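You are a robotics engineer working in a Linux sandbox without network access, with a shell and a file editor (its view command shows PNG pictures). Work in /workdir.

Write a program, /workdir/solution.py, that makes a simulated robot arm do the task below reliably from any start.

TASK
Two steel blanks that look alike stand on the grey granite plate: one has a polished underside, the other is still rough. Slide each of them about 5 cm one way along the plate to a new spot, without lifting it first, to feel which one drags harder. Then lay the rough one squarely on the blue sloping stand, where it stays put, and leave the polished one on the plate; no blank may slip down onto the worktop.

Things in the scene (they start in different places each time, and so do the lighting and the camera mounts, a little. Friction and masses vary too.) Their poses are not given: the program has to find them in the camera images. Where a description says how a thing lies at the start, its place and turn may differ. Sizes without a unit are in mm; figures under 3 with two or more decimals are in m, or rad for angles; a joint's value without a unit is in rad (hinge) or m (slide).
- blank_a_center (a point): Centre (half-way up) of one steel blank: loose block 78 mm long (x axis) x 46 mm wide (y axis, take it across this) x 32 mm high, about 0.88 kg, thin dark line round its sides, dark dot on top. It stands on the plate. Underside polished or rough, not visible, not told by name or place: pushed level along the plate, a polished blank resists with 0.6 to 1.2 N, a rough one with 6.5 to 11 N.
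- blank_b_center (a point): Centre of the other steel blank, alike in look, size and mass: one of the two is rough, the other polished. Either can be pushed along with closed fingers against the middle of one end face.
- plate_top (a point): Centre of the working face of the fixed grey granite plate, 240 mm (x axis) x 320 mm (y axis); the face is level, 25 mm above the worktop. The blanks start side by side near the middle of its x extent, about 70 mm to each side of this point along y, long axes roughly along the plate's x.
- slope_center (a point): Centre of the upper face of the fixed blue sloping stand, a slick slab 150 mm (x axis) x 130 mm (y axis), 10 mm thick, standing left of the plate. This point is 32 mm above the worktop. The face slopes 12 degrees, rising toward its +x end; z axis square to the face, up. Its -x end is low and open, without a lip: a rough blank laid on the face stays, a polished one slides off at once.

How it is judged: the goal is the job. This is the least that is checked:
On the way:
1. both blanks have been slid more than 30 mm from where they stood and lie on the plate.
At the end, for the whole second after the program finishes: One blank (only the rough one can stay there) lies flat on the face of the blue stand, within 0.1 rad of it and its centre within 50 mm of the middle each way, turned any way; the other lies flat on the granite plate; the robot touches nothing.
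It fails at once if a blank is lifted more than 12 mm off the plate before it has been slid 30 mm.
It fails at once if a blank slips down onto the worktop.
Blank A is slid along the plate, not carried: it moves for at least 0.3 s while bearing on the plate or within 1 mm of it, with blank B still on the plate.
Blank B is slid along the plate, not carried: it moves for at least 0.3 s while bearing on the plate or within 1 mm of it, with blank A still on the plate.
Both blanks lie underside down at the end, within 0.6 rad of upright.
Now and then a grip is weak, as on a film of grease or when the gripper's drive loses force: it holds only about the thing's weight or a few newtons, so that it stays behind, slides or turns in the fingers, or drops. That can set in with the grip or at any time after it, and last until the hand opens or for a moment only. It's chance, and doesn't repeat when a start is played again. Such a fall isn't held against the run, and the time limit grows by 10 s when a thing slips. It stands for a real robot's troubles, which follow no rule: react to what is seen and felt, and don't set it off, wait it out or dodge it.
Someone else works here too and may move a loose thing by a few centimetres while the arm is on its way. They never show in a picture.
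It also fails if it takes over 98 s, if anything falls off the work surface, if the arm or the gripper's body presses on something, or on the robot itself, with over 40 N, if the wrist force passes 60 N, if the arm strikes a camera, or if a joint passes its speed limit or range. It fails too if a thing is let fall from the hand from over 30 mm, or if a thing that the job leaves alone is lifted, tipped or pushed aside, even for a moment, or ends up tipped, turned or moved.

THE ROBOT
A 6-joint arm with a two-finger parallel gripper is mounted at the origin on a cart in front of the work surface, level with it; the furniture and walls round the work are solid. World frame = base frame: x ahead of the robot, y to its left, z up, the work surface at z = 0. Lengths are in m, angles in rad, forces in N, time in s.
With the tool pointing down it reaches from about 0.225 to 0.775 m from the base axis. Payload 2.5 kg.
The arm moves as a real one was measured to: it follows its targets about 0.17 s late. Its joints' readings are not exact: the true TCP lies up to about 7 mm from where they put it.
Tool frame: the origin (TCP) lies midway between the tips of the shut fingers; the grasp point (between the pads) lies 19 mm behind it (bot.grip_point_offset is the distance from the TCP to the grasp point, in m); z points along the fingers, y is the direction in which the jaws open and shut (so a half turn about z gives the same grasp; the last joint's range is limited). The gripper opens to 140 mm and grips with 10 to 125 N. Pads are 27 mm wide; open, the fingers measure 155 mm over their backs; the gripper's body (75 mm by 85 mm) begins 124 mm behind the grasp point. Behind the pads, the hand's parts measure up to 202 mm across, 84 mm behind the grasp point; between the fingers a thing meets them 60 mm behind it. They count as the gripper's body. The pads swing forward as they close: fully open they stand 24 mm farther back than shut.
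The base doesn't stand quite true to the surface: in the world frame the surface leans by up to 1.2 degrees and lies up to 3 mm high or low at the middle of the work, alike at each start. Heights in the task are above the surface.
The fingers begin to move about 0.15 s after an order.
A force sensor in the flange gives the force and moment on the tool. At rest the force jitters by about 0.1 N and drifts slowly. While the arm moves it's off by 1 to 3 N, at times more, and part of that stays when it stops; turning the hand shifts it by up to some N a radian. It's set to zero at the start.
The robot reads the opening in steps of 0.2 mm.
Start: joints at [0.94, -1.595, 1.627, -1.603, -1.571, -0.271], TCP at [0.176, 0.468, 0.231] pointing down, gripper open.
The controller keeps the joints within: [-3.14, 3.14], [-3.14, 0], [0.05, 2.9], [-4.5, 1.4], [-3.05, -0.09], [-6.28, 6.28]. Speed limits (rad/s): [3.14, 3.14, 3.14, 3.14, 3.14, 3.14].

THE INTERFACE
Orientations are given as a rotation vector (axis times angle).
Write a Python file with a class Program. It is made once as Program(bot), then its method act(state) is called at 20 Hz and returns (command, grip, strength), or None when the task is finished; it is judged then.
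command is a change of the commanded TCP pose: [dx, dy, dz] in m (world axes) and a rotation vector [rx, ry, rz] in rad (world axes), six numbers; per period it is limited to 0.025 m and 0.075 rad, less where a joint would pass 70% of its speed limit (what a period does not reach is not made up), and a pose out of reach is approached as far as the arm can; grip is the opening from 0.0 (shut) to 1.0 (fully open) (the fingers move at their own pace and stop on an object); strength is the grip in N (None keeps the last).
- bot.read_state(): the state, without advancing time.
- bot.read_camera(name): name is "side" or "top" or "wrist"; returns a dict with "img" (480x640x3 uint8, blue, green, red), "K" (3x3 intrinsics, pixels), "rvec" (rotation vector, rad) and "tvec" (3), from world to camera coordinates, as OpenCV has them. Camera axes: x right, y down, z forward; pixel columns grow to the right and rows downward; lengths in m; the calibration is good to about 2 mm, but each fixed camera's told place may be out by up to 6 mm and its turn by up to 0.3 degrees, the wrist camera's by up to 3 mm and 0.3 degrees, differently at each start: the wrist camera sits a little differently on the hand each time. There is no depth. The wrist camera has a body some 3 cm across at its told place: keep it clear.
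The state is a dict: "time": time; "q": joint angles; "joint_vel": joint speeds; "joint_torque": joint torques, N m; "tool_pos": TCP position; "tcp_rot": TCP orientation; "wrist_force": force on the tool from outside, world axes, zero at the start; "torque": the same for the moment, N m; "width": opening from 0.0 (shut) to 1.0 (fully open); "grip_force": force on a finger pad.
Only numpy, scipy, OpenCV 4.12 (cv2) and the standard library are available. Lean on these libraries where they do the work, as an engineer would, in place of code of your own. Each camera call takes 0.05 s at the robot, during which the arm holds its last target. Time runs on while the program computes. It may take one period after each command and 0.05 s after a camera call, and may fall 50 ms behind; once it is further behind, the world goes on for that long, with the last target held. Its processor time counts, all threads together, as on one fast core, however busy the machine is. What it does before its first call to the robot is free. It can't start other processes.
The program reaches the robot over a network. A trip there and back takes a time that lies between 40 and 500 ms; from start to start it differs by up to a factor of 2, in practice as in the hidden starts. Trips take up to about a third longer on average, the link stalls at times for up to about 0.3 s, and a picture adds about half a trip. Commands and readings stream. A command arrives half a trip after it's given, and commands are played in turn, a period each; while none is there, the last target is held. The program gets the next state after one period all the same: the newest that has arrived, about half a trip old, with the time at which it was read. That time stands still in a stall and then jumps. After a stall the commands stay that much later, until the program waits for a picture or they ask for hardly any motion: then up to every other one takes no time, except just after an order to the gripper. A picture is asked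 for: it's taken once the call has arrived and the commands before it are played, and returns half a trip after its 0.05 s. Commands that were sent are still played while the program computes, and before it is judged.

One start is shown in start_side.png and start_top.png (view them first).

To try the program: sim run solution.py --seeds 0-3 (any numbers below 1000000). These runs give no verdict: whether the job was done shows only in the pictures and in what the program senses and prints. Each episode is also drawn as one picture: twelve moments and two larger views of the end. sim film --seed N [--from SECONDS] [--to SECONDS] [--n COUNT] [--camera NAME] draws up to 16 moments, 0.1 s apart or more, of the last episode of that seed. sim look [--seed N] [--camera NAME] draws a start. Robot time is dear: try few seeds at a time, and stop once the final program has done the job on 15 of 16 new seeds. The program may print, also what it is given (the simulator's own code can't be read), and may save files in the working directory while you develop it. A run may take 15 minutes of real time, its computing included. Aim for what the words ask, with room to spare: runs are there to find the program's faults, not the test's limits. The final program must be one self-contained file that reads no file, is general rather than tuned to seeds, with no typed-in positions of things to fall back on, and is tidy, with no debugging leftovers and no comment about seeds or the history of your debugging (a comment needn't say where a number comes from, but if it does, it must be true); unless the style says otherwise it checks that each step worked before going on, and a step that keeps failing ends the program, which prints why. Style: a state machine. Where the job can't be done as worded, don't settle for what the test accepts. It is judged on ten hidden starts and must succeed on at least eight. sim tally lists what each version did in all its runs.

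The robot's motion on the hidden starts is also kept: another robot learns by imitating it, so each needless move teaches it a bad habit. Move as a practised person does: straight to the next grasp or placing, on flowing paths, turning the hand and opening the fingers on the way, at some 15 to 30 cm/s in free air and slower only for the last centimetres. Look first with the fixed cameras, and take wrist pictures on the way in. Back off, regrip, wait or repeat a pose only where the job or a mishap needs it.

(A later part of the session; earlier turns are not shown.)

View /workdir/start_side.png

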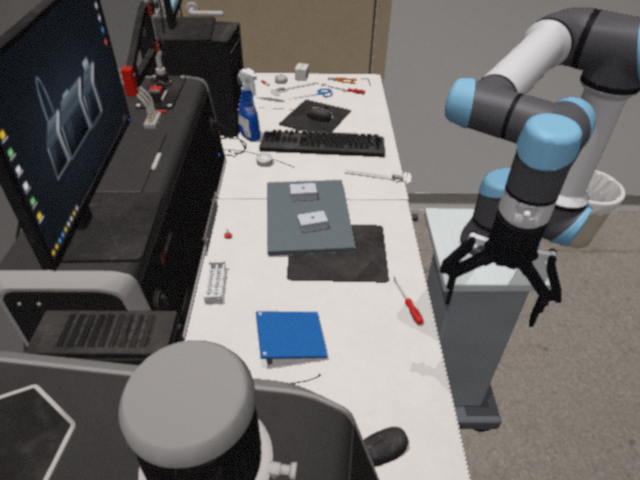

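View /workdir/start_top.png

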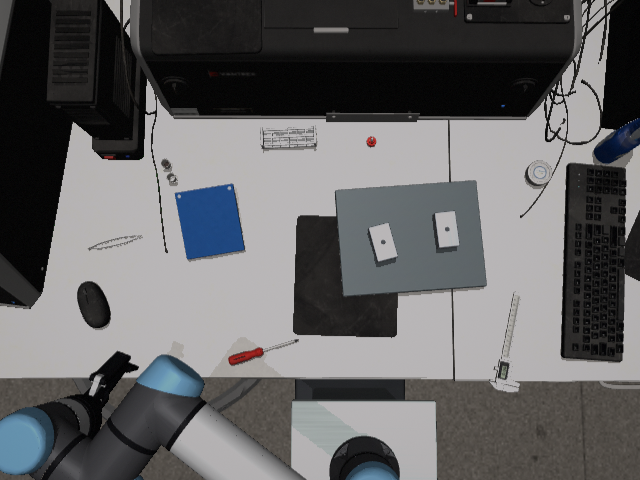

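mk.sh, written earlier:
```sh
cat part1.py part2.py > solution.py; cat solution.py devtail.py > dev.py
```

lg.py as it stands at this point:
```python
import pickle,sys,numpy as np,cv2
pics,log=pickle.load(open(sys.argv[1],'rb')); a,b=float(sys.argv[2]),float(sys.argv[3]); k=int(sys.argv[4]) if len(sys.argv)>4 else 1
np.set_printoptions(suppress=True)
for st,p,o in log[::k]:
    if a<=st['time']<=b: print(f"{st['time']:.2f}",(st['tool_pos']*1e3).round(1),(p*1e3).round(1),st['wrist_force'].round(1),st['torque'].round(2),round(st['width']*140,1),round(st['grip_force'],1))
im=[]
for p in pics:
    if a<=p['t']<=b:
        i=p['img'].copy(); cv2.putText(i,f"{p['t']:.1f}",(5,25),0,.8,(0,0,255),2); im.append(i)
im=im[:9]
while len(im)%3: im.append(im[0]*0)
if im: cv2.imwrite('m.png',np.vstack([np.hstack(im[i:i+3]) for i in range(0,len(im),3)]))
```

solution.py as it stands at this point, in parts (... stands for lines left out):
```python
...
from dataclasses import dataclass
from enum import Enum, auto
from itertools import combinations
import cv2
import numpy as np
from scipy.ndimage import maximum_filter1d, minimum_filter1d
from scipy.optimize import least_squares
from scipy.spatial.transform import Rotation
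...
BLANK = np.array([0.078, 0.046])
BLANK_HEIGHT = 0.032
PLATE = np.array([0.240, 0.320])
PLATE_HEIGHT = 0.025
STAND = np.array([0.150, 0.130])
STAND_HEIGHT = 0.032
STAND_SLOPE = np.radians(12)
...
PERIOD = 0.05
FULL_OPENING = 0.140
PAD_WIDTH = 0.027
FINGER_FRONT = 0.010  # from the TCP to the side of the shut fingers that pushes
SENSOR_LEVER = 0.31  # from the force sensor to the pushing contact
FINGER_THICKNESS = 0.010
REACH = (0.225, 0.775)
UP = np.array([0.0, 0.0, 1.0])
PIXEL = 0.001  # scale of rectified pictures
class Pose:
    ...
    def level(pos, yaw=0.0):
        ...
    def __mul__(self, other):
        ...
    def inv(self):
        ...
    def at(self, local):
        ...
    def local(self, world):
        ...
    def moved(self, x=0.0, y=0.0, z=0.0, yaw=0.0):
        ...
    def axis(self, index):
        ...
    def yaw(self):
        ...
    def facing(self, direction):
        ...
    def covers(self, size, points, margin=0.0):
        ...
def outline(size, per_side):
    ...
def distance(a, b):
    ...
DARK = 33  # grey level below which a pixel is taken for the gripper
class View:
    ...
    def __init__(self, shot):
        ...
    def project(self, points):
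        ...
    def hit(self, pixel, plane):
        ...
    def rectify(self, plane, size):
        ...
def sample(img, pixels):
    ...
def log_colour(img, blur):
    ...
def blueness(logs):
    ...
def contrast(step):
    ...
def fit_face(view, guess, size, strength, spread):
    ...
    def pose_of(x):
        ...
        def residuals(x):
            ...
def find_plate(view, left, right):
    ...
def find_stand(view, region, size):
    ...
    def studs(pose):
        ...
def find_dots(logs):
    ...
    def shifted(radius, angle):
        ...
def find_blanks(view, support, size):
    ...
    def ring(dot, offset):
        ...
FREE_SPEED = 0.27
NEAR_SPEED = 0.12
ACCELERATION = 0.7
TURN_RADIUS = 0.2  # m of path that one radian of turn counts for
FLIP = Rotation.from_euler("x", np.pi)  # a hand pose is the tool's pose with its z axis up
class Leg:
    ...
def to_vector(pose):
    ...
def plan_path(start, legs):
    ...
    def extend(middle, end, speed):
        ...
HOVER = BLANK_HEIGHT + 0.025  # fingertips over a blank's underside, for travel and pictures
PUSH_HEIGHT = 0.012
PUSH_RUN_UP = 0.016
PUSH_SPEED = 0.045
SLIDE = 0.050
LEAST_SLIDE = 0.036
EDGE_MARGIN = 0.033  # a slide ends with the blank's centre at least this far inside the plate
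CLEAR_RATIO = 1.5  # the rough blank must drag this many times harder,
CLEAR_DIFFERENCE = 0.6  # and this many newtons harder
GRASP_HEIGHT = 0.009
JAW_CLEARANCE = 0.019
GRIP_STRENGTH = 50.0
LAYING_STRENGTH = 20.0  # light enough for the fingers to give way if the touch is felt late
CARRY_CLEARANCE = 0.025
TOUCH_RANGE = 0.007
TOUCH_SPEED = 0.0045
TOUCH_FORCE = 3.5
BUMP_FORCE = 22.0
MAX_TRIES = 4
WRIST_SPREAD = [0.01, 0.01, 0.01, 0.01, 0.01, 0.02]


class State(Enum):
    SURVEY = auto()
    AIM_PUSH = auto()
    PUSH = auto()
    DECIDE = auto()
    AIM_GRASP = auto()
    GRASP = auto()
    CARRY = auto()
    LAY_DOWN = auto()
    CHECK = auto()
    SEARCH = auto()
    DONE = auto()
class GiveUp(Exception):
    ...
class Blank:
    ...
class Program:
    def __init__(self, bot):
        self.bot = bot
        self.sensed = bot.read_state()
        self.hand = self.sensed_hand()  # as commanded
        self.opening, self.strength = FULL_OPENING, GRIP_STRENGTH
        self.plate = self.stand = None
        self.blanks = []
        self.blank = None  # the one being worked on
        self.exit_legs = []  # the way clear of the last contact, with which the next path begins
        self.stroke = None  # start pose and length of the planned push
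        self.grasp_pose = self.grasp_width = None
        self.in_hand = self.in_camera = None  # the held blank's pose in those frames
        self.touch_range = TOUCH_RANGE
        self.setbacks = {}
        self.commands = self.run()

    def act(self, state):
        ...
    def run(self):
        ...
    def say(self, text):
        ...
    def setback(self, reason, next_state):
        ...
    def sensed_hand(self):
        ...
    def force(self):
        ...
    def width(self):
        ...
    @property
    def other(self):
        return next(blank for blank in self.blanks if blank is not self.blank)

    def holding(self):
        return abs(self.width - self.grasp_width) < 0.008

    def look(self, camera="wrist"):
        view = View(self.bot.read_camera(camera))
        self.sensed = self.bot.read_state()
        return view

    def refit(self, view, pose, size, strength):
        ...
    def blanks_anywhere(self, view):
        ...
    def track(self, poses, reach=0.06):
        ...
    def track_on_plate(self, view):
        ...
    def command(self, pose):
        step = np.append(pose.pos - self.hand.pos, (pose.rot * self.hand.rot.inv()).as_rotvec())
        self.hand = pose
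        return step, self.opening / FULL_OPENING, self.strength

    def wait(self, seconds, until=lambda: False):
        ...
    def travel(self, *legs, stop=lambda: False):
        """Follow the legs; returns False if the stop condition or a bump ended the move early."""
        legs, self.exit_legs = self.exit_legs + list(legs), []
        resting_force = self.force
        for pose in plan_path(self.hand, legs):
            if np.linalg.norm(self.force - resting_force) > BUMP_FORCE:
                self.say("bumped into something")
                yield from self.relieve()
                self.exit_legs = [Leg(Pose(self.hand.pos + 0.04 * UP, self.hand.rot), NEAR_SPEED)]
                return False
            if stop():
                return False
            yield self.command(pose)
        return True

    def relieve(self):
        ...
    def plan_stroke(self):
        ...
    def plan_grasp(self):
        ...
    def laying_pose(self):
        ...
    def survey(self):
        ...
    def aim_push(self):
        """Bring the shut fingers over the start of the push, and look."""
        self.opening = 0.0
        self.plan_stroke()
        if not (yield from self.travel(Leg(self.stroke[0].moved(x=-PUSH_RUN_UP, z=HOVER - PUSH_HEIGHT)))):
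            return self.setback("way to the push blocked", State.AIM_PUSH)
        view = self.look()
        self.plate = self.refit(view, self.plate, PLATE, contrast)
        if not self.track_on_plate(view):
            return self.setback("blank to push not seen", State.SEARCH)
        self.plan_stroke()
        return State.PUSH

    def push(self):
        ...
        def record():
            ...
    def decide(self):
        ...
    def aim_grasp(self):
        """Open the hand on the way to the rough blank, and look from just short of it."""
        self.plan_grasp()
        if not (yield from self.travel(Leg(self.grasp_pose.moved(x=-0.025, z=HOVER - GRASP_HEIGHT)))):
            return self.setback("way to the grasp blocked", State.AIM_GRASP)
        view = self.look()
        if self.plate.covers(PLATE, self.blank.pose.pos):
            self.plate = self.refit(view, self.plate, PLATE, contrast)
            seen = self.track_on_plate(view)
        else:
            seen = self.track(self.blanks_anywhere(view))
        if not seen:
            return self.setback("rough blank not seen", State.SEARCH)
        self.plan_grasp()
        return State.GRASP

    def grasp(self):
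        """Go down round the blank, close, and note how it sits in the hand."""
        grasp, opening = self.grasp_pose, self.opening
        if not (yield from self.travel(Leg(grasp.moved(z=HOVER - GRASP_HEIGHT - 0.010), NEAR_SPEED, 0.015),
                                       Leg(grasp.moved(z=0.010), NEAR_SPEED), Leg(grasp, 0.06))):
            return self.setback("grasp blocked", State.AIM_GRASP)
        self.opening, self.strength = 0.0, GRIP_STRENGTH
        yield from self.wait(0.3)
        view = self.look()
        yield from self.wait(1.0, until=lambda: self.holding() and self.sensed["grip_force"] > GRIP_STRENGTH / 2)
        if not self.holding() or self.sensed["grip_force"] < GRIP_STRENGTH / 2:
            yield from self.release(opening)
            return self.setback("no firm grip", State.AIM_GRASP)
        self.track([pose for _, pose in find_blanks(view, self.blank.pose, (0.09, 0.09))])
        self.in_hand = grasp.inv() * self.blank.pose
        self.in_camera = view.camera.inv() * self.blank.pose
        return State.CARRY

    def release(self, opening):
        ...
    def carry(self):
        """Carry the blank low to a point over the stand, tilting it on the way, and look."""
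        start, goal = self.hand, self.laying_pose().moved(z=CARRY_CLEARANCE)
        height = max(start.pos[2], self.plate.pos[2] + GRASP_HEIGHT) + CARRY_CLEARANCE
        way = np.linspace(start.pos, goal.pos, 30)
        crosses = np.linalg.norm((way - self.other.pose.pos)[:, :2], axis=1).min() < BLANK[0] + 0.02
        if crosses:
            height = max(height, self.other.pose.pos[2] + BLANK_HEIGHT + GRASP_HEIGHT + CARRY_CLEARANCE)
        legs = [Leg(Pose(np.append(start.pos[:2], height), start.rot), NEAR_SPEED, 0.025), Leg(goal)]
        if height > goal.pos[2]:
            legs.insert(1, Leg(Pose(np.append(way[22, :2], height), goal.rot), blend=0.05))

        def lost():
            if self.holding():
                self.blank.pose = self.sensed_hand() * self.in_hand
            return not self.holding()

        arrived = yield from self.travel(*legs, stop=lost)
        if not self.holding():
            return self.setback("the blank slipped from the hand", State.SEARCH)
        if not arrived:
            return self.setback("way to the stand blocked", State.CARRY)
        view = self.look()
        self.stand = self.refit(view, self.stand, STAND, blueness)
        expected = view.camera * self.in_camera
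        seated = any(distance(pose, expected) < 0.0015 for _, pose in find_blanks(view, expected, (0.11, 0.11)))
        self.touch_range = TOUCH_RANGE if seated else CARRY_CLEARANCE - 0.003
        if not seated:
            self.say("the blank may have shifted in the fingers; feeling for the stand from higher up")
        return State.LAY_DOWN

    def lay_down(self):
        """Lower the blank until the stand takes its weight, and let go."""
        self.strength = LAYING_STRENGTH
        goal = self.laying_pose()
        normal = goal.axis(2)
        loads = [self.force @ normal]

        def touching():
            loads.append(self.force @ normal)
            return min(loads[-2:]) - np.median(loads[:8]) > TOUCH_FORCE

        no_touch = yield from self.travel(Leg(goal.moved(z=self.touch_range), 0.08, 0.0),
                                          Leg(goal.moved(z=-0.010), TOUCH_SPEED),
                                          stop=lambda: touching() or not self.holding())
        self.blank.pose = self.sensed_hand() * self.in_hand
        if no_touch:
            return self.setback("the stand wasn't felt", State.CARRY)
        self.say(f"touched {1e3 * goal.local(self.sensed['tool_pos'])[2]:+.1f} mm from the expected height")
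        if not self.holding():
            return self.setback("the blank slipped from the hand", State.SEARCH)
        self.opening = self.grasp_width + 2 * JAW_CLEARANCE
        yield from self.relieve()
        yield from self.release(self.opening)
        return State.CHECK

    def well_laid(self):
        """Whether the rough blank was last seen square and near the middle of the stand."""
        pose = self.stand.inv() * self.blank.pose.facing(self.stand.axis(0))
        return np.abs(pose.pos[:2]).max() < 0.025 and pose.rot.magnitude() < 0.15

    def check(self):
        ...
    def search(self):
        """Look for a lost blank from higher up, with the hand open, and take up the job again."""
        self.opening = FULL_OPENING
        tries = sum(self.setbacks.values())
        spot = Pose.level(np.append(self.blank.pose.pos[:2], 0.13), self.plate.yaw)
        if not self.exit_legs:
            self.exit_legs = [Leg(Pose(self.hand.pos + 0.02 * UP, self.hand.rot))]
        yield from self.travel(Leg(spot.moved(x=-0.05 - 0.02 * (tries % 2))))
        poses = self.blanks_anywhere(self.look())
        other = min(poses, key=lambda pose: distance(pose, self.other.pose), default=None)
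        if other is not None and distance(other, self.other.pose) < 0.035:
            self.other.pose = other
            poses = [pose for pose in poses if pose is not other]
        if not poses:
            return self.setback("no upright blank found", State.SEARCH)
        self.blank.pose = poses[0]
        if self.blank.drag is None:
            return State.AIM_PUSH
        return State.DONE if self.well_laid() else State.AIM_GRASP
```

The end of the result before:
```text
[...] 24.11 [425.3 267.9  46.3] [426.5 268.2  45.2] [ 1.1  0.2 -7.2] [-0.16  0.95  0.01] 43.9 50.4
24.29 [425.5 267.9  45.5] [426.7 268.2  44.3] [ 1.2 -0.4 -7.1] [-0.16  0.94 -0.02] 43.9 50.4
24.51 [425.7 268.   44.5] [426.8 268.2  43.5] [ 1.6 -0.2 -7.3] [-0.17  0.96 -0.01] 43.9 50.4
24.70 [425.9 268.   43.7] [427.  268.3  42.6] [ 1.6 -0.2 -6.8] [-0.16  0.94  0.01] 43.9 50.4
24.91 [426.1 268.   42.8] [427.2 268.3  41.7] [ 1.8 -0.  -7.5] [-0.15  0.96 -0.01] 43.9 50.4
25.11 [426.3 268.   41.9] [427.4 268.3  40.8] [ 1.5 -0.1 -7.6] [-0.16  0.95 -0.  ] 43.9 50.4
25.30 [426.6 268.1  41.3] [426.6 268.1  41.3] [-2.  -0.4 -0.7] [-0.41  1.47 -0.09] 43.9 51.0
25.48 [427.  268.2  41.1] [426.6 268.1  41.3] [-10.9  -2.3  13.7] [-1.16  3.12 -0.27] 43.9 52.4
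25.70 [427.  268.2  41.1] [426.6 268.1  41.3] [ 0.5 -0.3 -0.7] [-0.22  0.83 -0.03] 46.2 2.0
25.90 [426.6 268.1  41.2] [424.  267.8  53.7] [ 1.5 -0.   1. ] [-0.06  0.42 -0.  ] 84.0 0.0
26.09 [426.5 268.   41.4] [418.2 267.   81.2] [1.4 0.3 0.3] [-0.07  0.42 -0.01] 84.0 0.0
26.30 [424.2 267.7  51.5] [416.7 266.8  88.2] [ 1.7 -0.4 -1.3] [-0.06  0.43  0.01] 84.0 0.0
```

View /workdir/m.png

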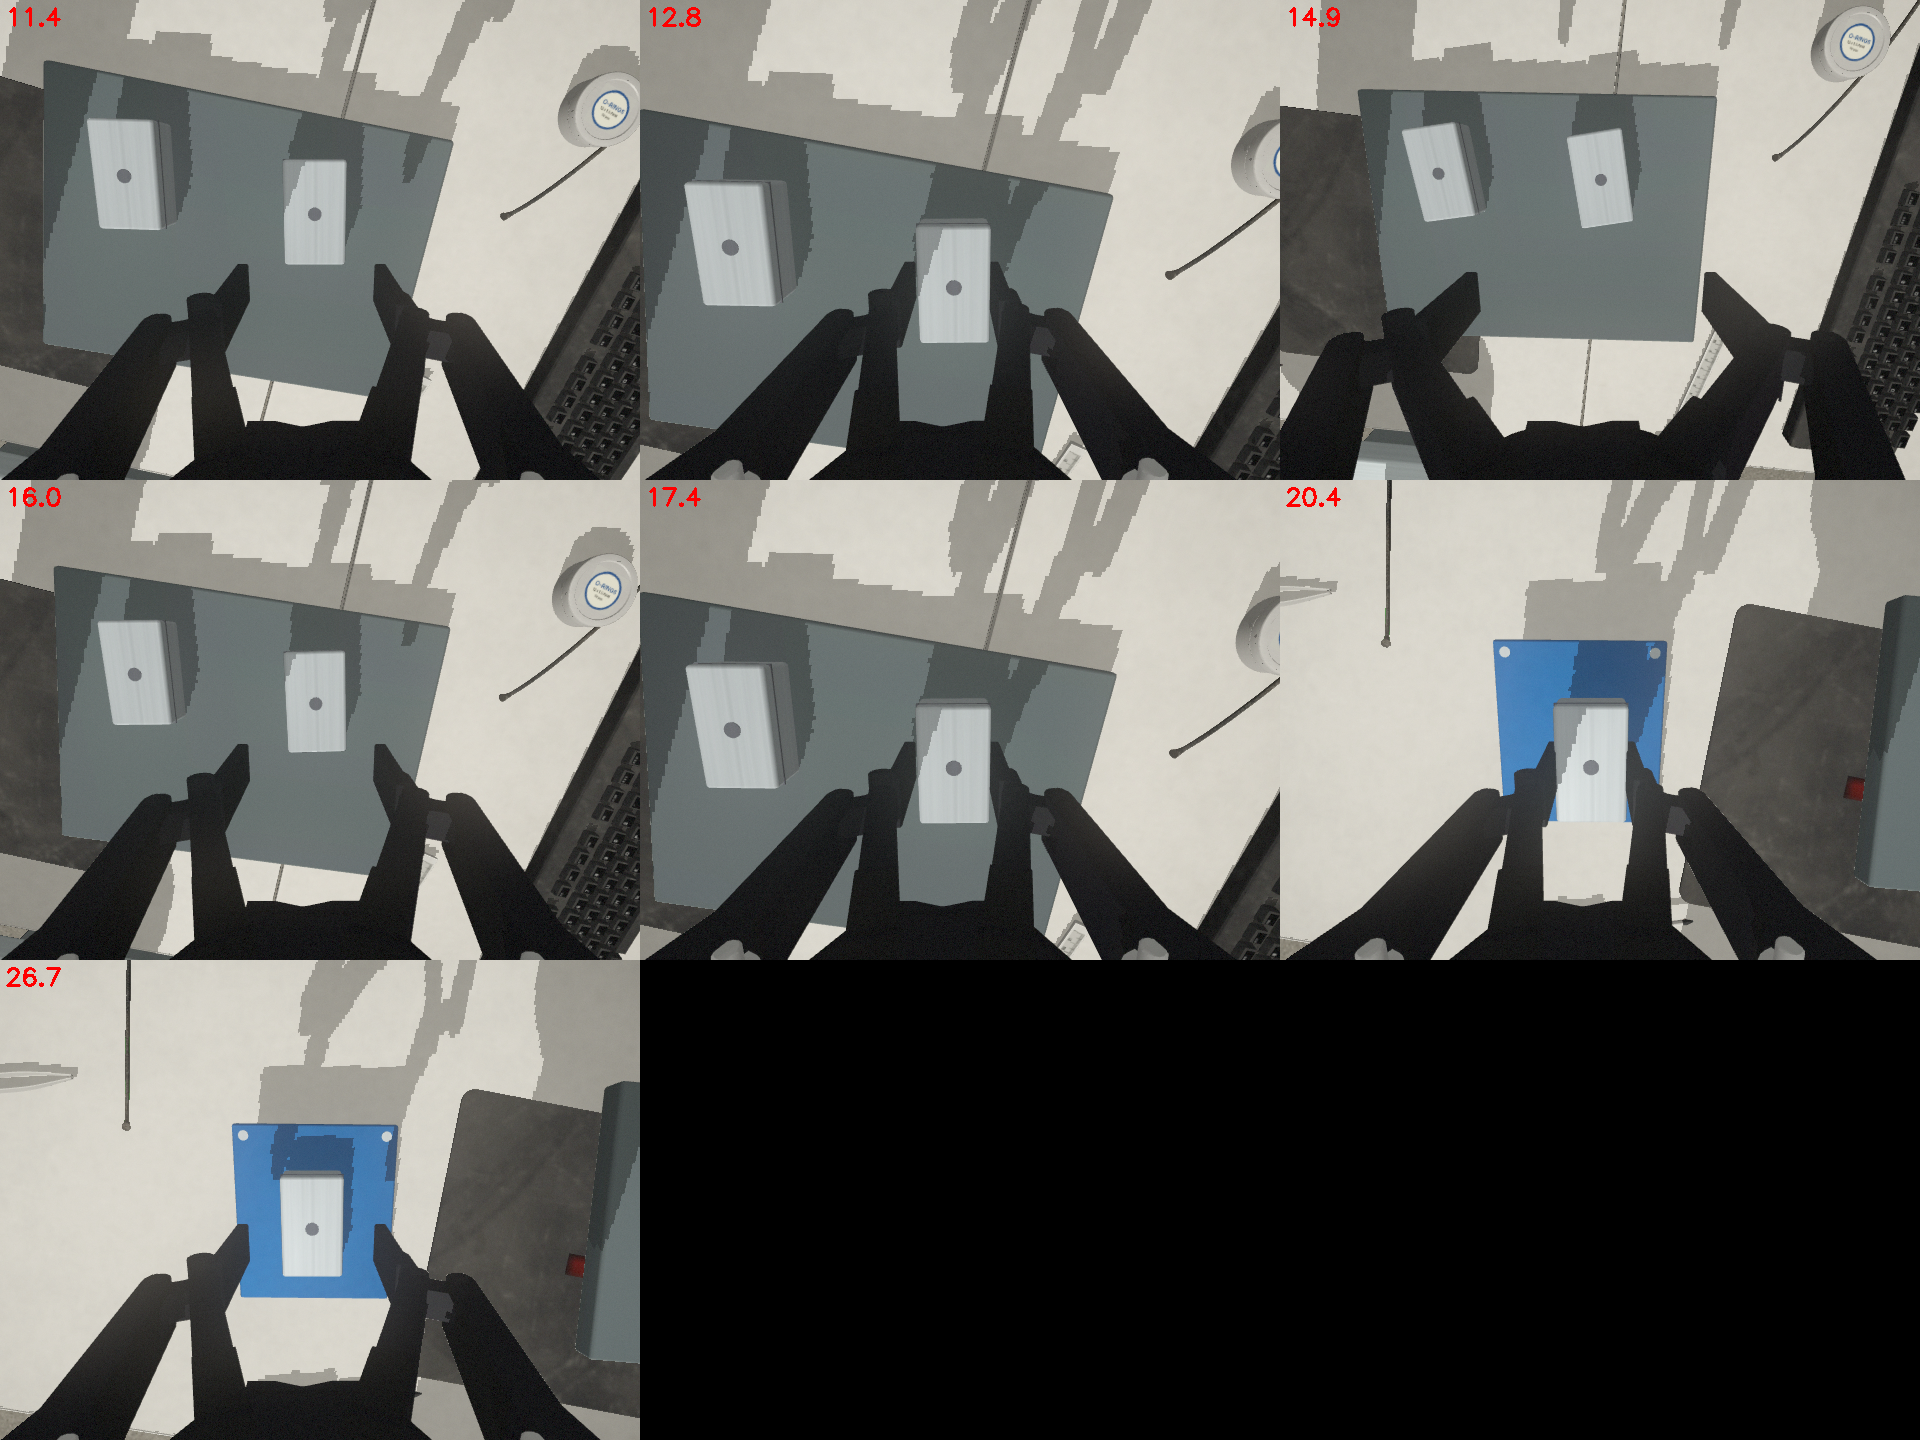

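```bash
cd /workdir; python3 - <<'E'
s=open('part2.py').read()
def rep(a,b):
    global s
    assert a in s,a
    s=s.replace(a,b)
rep("GRIP_STRENGTH = 50.0\nLAYING_STRENGTH = 20.0  # light enough for the fingers to give way if the touch is felt late\n","GRIP_STRENGTH = 20.0\n")
rep("FULL_OPENING, self.strength","FULL_OPENING, GRIP_STRENGTH")
rep("self.opening, self.strength = FULL_OPENING, GRIP_STRENGTH","self.opening = FULL_OPENING\n        self.free_force = self.force  # the force reading when the empty hand last hung free")
rep("self.opening, self.strength = 0.0, GRIP_STRENGTH","self.opening = 0.0")
rep("        self.strength = LAYING_STRENGTH\n","")
rep("BUMP_FORCE = 22.0","BUMP_FORCE = 25.0")
rep("TOUCH_FORCE = 3.5","TOUCH_FORCE = 3.5\nTOUCH_LEAD = 0.0014  # the most the command may run ahead of the last reading while feeling for the stand\nSINK_PER_SHIFT = 3.3  # how much lower a blank hangs, at most, per shift of its dot in the wrist picture")
rep("        resting_force = self.force\n","")
rep("if np.linalg.norm(self.force - resting_force) > BUMP_FORCE:","if self.bumped():")
rep("""                yield from self.relieve()
                self.exit_legs""","""                yield from self.relieve()
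                yield from self.wait(1.0, until=lambda: not self.bumped())
                self.free_force = self.force
                self.exit_legs""")
rep("""    def look(self""","""    def bumped(self):
        return np.linalg.norm(self.force - self.free_force) > BUMP_FORCE

    def look(self""")
rep("""        view = self.look()
        self.plate = self.refit""","""        view = self.look()
        self.free_force = self.force
        self.plate = self.refit""")
rep("""        view = self.look()
        if self.plate.covers""","""        view = self.look()
        self.free_force = self.force
        if self.plate.covers""")
a=s.index("        seated = any("); b=s.index("    def well_laid")
s=s[:a]+'''        shifts = [abs((pose.pos - expected.pos) @ self.hand.axis(0))
                  for _, pose in find_blanks(view, expected, (0.11, 0.11))]
        sunk = SINK_PER_SHIFT * shifts[0] if shifts else CARRY_CLEARANCE
        self.touch_range = min(TOUCH_RANGE + sunk, CARRY_CLEARANCE - 0.002)
        if sunk > 0.004:
            self.say("the blank has shifted in the fingers; feeling for the stand from higher up")
        return State.LAY_DOWN

    def lay_down(self):
        """Lower the blank until the stand takes its weight, and let go."""
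        goal = self.laying_pose()
        normal = goal.axis(2)
        hanging = self.force @ normal

        def touched():
            return self.force @ normal - hanging > TOUCH_FORCE or not self.holding()

        def sensed_height():
            return goal.local(self.sensed["tool_pos"])[2]

        height = self.touch_range
        yield from self.travel(Leg(goal.moved(z=height), NEAR_SPEED), stop=touched)
        for _ in range(round(12 / PERIOD)):
            if touched() or height < -TOUCH_RANGE:
                break
            height = min(height, max(height - TOUCH_SPEED * PERIOD, sensed_height() - TOUCH_LEAD))
            yield self.command(goal.moved(z=height))
        self.blank.pose = self.sensed_hand() * self.in_hand
        if not self.holding():
            return self.setback("the blank slipped from the hand", State.SEARCH)
        if not touched():
            return self.setback("the stand wasn't felt", State.CARRY)
        self.say(f"touched the stand {1e3 * sensed_height():+.1f} mm from the expected height")
        self.opening = self.grasp_width + 2 * JAW_CLEARANCE
        yield from self.relieve()
        yield from self.release(self.opening)
        return State.CHECK

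'''+s[b:]
rep("TOUCH_RANGE = 0.007","TOUCH_RANGE = 0.005")
open('part2.py','w').write(s)
E
sh mk.sh; sed 's/^TOUCH_FORCE = 3.5/TOUCH_FORCE = 50/; s/^TOUCH_LEAD = 0.0014/TOUCH_LEAD = 0.004/' dev.py > exp.py; sim run exp.py --seeds 106,4 | tee o.txt; for f in $(grep -o 'data/run.*pkl' o.txt); do python3 - $f <<'E'
import pickle,sys,numpy as np
pics,log=pickle.load(open(sys.argv[1],'rb'))
for st,p,o in log[::3]:
    if 13<st['time']<22: print(f"{st['time']:.2f}",(st['tool_pos']*1e3).round(1),round(p[2]*1e3,1),st['wrist_force'].round(1),round(st['width']*140,1),round(st['grip_force'],1))
E
done
```

```text
seed 106: ran (27.75 s, 0.55 s of it while the program computed)
  peaks (forces smoothed over 0.04 s; joint_speed as a share of its limit): {'wrist_N': 59.69, 'joint_speed': 0.24}
  printed:
    data/run_18791105525.pkl
      6.7 s  slid the left blank 46 mm, drag 0.9 N
     10.8 s  slid the right blank 46 mm, drag 4.4 N
     10.8 s  the right blank is the rough one
     14.4 s  the blank slipped from the hand; going to SEARCH
     21.8 s  the blank has shifted in the fingers; feeling for the stand from higher up
     24.8 s  touched the stand +1.9 mm from the expected height
     26.3 s  the blank lies +1, +0 mm from the middle of the stand
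     26.3 s  done: the rough blank lies on the stand
seed 4: ran (40.36 s, 0.62 s of it while the program computed)
  peaks (forces smoothed over 0.04 s; joint_speed as a share of its limit): {'wrist_N': 20.51, 'joint_speed': 0.18}
  printed:
    data/run_18791266948.pkl
      6.3 s  slid the left blank 48 mm, drag 3.8 N
     10.1 s  slid the right blank 47 mm, drag 0.9 N
     10.1 s  the left blank is the rough one
     18.7 s  the stand wasn't felt; going to CARRY
     19.5 s  the blank has shifted in the fingers; feeling for the stand from higher up
     25.1 s  the stand wasn't felt; going to CARRY
     26.0 s  the blank has shifted in the fingers; feeling for the stand from higher up
     31.9 s  the stand wasn't felt; going to CARRY
     32.8 s  the blank has shifted in the fingers; feeling for the stand from higher up
     38.7 s  giving up in LAY_DOWN: the stand wasn't felt, 4 times
seed 4 drawn, picture: /workdir/pics/film_26_4.png
seed 106 drawn, picture: /workdir/pics/film_26_106.png
2 run
13.66 [ 506.8 -230.2   38.9] 42.1 [ 1.4 -2.2  2.5] 45.1 21.1
13.82 [ 506.9 -230.2   38.9] 58.2 [ 1.3 -1.   4.7] 45.1 21.3
13.96 [ 506.8 -230.2   38.9] 77.3 [ 3.1 -2.3 -0.5] 45.1 20.9
14.11 [ 506.4 -230.    43.1] 92.8 [ 2.6 -3.4 -3.6] 45.1 20.0
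14.26 [ 506.6 -230.    56.7] 94.1 [ 2.7 -2.8 -3.9] 44.8 20.0
14.42 [ 506.3 -228.1   75.7] 97.4 [ 3.3 -1.9  0.7] 3.2 0.0
14.54 [ 503.6 -218.3   88.1] 112.0 [ 3.3 -3.6  0.5] 0.0 0.0
14.72 [ 495.1 -188.3   93.6] 118.2 [ 2.  -0.5 -0.4] 0.0 0.0
14.86 [ 491.3 -175.9   98.2] 124.3 [ 2.3 -1.8  0.2] 18.1 0.0
15.01 [ 488.4 -175.8  109.4] 128.6 [ 2.8 -1.4  0.5] 55.7 0.0
15.14 [ 478.9 -185.   116.3] 130.0 [ 2.8 -0.5 -0.6] 89.1 0.0
15.81 [ 436.1 -228.7  130. ] 125.4 [ 2.9 -1.3 -0.2] 140.0 0.0
15.94 [ 436.  -228.7  130. ] 111.5 [ 2.7 -1.5  0.2] 140.0 0.0
16.08 [ 436.2 -228.7  129.8] 94.8 [ 2.3 -1.2 -0.1] 140.0 0.0
16.27 [ 440.9 -228.2  125.7] 87.0 [ 1.8 -2.   0.4] 103.1 0.0
16.86 [ 482.6 -221.7   87. ] 85.4 [ 2.4 -1.9 -0.2] 84.0 0.0
17.02 [ 483.2 -221.6   86.6] 79.6 [ 2.5 -1.8  0.4] 84.0 0.0
17.17 [ 483.4 -221.6   86.5] 65.7 [ 2.3 -1.5  0.3] 84.0 0.0
17.31 [ 487.7 -222.4   84.9] 49.0 [ 2.3 -1.7  0.7] 84.0 0.0
17.45 [ 496.3 -224.    80.8] 39.5 [ 2.6 -1.4  1.1] 84.0 0.0
17.60 [ 504.8 -225.6   69.7] 38.7 [ 2.6 -2.1  0.3] 84.0 0.0
17.73 [ 507.  -226.1   56.8] 38.7 [ 3.6 -2.1  0.2] 84.0 0.0
18.40 [ 507.7 -226.4   39. ] 42.2 [ 0.8 -0.4  5.8] 45.1 21.3
18.56 [ 507.7 -226.4   39. ] 58.2 [ 0.6 -0.1  6. ] 45.1 21.3
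18.68 [ 507.8 -226.4   39. ] 77.2 [ 3.  -1.9  0.7] 45.1 21.0
18.86 [ 507.2 -226.1   43.6] 92.8 [ 1.9 -1.6 -9.6] 45.0 24.1
19.01 [ 507.2 -226.    57.1] 94.2 [ 2.8 -2.3 -8.7] 45.0 24.1
19.10 [ 507.1 -225.6   67.6] 94.2 [ 3.2 -2.8 -8.9] 45.0 24.1
19.30 [ 503.5 -212.6   88.4] 94.2 [ 3.2 -4.2 -8.2] 45.0 24.2
19.44 [ 499.3 -198.2   92.6] 94.2 [ 2.6 -0.7 -8.1] 45.0 24.1
19.60 [ 494.2 -180.6   93.4] 94.2 [ 2.4 -4.8 -9.3] 45.0 24.1
19.76 [ 484.1 -145.    93.6] 94.2 [ 2.4 -3.1 -8.9] 45.0 24.1
19.90 [ 473.9 -109.8   93.8] 94.2 [ 1.4 -2.3 -8.3] 45.0 24.1
20.05 [463.  -72.   93.8] 94.2 [ 2.2 -1.6 -8. ] 45.0 24.1
20.21 [451.4 -32.1  93.7] 94.2 [ 2.4 -1.4 -8.9] 45.0 24.1
20.32 [442.9  -2.6  93.7] 93.5 [ 2.3 -1.4 -9.1] 45.0 24.1
20.50 [430.1  41.5  93.6] 89.7 [ 2.8 -1.8 -8.4] 45.0 24.1
20.66 [418.5  81.4  93.5] 82.4 [ 2.1 -1.5 -8.1] 45.0 24.1
20.81 [407.5 119.2  93.4] 74.2 [ 2.5 -1.1 -8.5] 45.0 24.1
20.95 [397.2 154.9  92.5] 68.2 [ 1.2 -1.2 -7.6] 45.0 24.1
21.11 [385.5 195.   88.5] 65.5 [ 1.9 -1.4 -7.5] 45.0 24.1
21.83 [351.2 310.3  64.7] 62.8 [ 1.9 -0.9 -8.4] 45.0 24.1
21.98 [351.  311.   64.5] 52.2 [ 1.6 -1.  -8. ] 45.0 24.1
13.27 [616.7   9.5  33.8] 41.1 [-1.8  2.9  4.7] 45.1 22.4
13.43 [616.7   9.5  33.8] 56.6 [0.1 3.  1.1] 45.1 22.2
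13.57 [615.8   9.8  36. ] 59.3 [ 0.3  4.  -9.8] 45.1 21.2
13.72 [615.7  10.9  47. ] 59.9 [ 0.6  2.7 -8. ] 45.1 21.3
13.87 [612.8  21.1  56. ] 60.5 [ 1.1  1.8 -8.3] 45.1 21.3
14.03 [605.   47.1  58.4] 61.1 [-0.2  2.6 -7.9] 45.1 21.3
14.16 [595.9  77.2  59.2] 61.7 [ 0.8  4.6 -8.3] 45.1 21.3
14.32 [584.2 115.8  59.9] 62.3 [-0.2  2.7 -8.8] 45.1 21.3
14.47 [573.3 151.9  60.5] 62.9 [ 0.   1.9 -6.8] 45.1 21.3
14.62 [562.8 186.3  61. ] 63.5 [-0.1  3.2 -7.4] 45.1 21.3
14.78 [551.  224.8  61.6] 64.1 [ 0.2  1.9 -8.3] 45.1 21.3
14.92 [540.5 259.3  62.2] 64.7 [ 0.7  2.5 -8.9] 45.1 21.3
15.07 [529.4 295.8  62.8] 65.2 [-0.5  2.4 -8.9] 45.1 21.3
15.21 [518.9 330.2  63.3] 65.4 [ 0.3  2.5 -8.9] 45.1 21.3
15.69 [498.9 394.1  64.3] 62.8 [-1.3  2.6 -8.2] 45.1 21.3
15.87 [498.6 395.4  64.3] 50.4 [-0.5  1.9 -8.2] 45.1 21.3
15.98 [498.8 395.7  63.9] 40.9 [-0.9  1.8 -8.1] 45.1 21.3
16.16 [501.9 397.3  56.8] 40.3 [-0.3  2.4 -8.6] 45.1 21.3
16.31 [505.1 399.   48.7] 40.3 [-0.6  1.9 -8.4] 45.1 21.3
16.46 [507.9 400.4  41.6] 39.8 [-0.6  2.2 -9.1] 45.1 21.3
16.61 [508.8 400.8  39.6] 39.2 [-0.3  2.3 -8.5] 45.1 21.3
16.76 [509.  401.   39.2] 38.5 [-0.4  2.3 -8.5] 45.1 21.3
16.91 [509.1 401.   38.6] 37.9 [-0.7  1.9 -8.3] 45.1 21.3
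17.06 [509.2 401.   38. ] 37.2 [-0.8  2.  -8.6] 45.1 21.3
17.21 [509.4 401.1  37.4] 36.5 [-2.2  1.6 -5.8] 45.1 21.6
17.37 [509.7 401.3  37.2] 35.9 [-5.6  0.2  1.3] 45.1 22.2
17.50 [510.  401.4  37.1] 35.2 [-7.4 -1.3  6.4] 45.1 22.7
17.66 [510.4 401.6  36.7] 34.6 [-6.1 -0.6  7.9] 45.1 23.0
17.81 [510.7 401.7  36.3] 33.9 [-5.  -0.2  9.2] 45.1 23.4
17.97 [511.1 401.8  35.8] 33.2 [-4.7  0.1  9.9] 45.1 23.7
18.12 [511.3 401.9  35.3] 32.6 [-3.6  0.3  9.9] 45.1 24.1
18.27 [511.6 402.   34.8] 31.9 [-3.4  0.1 10.2] 45.1 24.5
18.41 [511.7 402.1  34.2] 31.3 [-3.3  0.3 10.9] 45.1 24.8
18.56 [511.9 402.2  33.6] 30.6 [-3.2  0.5 10.9] 45.1 25.3
18.72 [512.1 402.2  33. ] 33.7 [-3.2  0.9 11.2] 45.1 25.8
18.87 [512.3 402.3  32.3] 49.5 [-3.1  0.6 11.7] 45.1 26.2
19.01 [512.2 402.3  32.2] 59.3 [ 0.7  2.8 -0.3] 45.1 25.3
19.17 [510.8 401.6  38.3] 59.0 [-0.4  2.2 -9.7] 45.1 24.5
19.68 [505.3 399.7  58.7] 53.3 [-0.3  2.4 -8.7] 45.1 24.5
19.83 [505.3 399.6  58.5] 53.3 [-0.6  2.2 -7.8] 45.1 24.5
19.98 [505.8 399.9  55.4] 52.9 [-0.5  2.2 -8.5] 45.1 24.5
20.12 [506.2 400.   52.8] 52.2 [-0.7  2.4 -8.9] 45.1 24.5
20.27 [506.3 400.1  52.2] 51.6 [-0.5  2.3 -8.1] 45.1 24.5
20.43 [506.4 400.1  51.7] 50.9 [-0.1  2.1 -8.4] 45.1 24.5
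20.57 [506.6 400.2  51. ] 50.2 [-0.5  2.3 -7.9] 45.1 24.5
20.71 [506.7 400.2  50.4] 49.6 [-0.7  2.  -8. ] 45.1 24.5
20.88 [506.8 400.3  49.6] 48.9 [-0.7  2.3 -8.4] 45.1 24.5
21.03 [507.  400.3  49. ] 48.2 [-1.1  2.3 -8.1] 45.1 24.5
21.18 [507.1 400.4  48.3] 47.6 [-0.9  2.2 -8. ] 45.1 24.5
21.32 [507.2 400.4  47.7] 46.9 [-0.9  2.1 -7.9] 45.1 24.5
21.48 [507.4 400.5  47. ] 46.3 [-0.9  2.7 -8.2] 45.1 24.5
21.62 [507.5 400.5  46.4] 45.6 [-0.8  2.4 -8.3] 45.1 24.5
21.76 [507.6 400.5  45.8] 44.9 [-0.9  2.2 -8. ] 45.1 24.5
21.93 [507.7 400.6  45.1] 44.3 [-0.9  2.4 -8. ] 45.1 24.5
```

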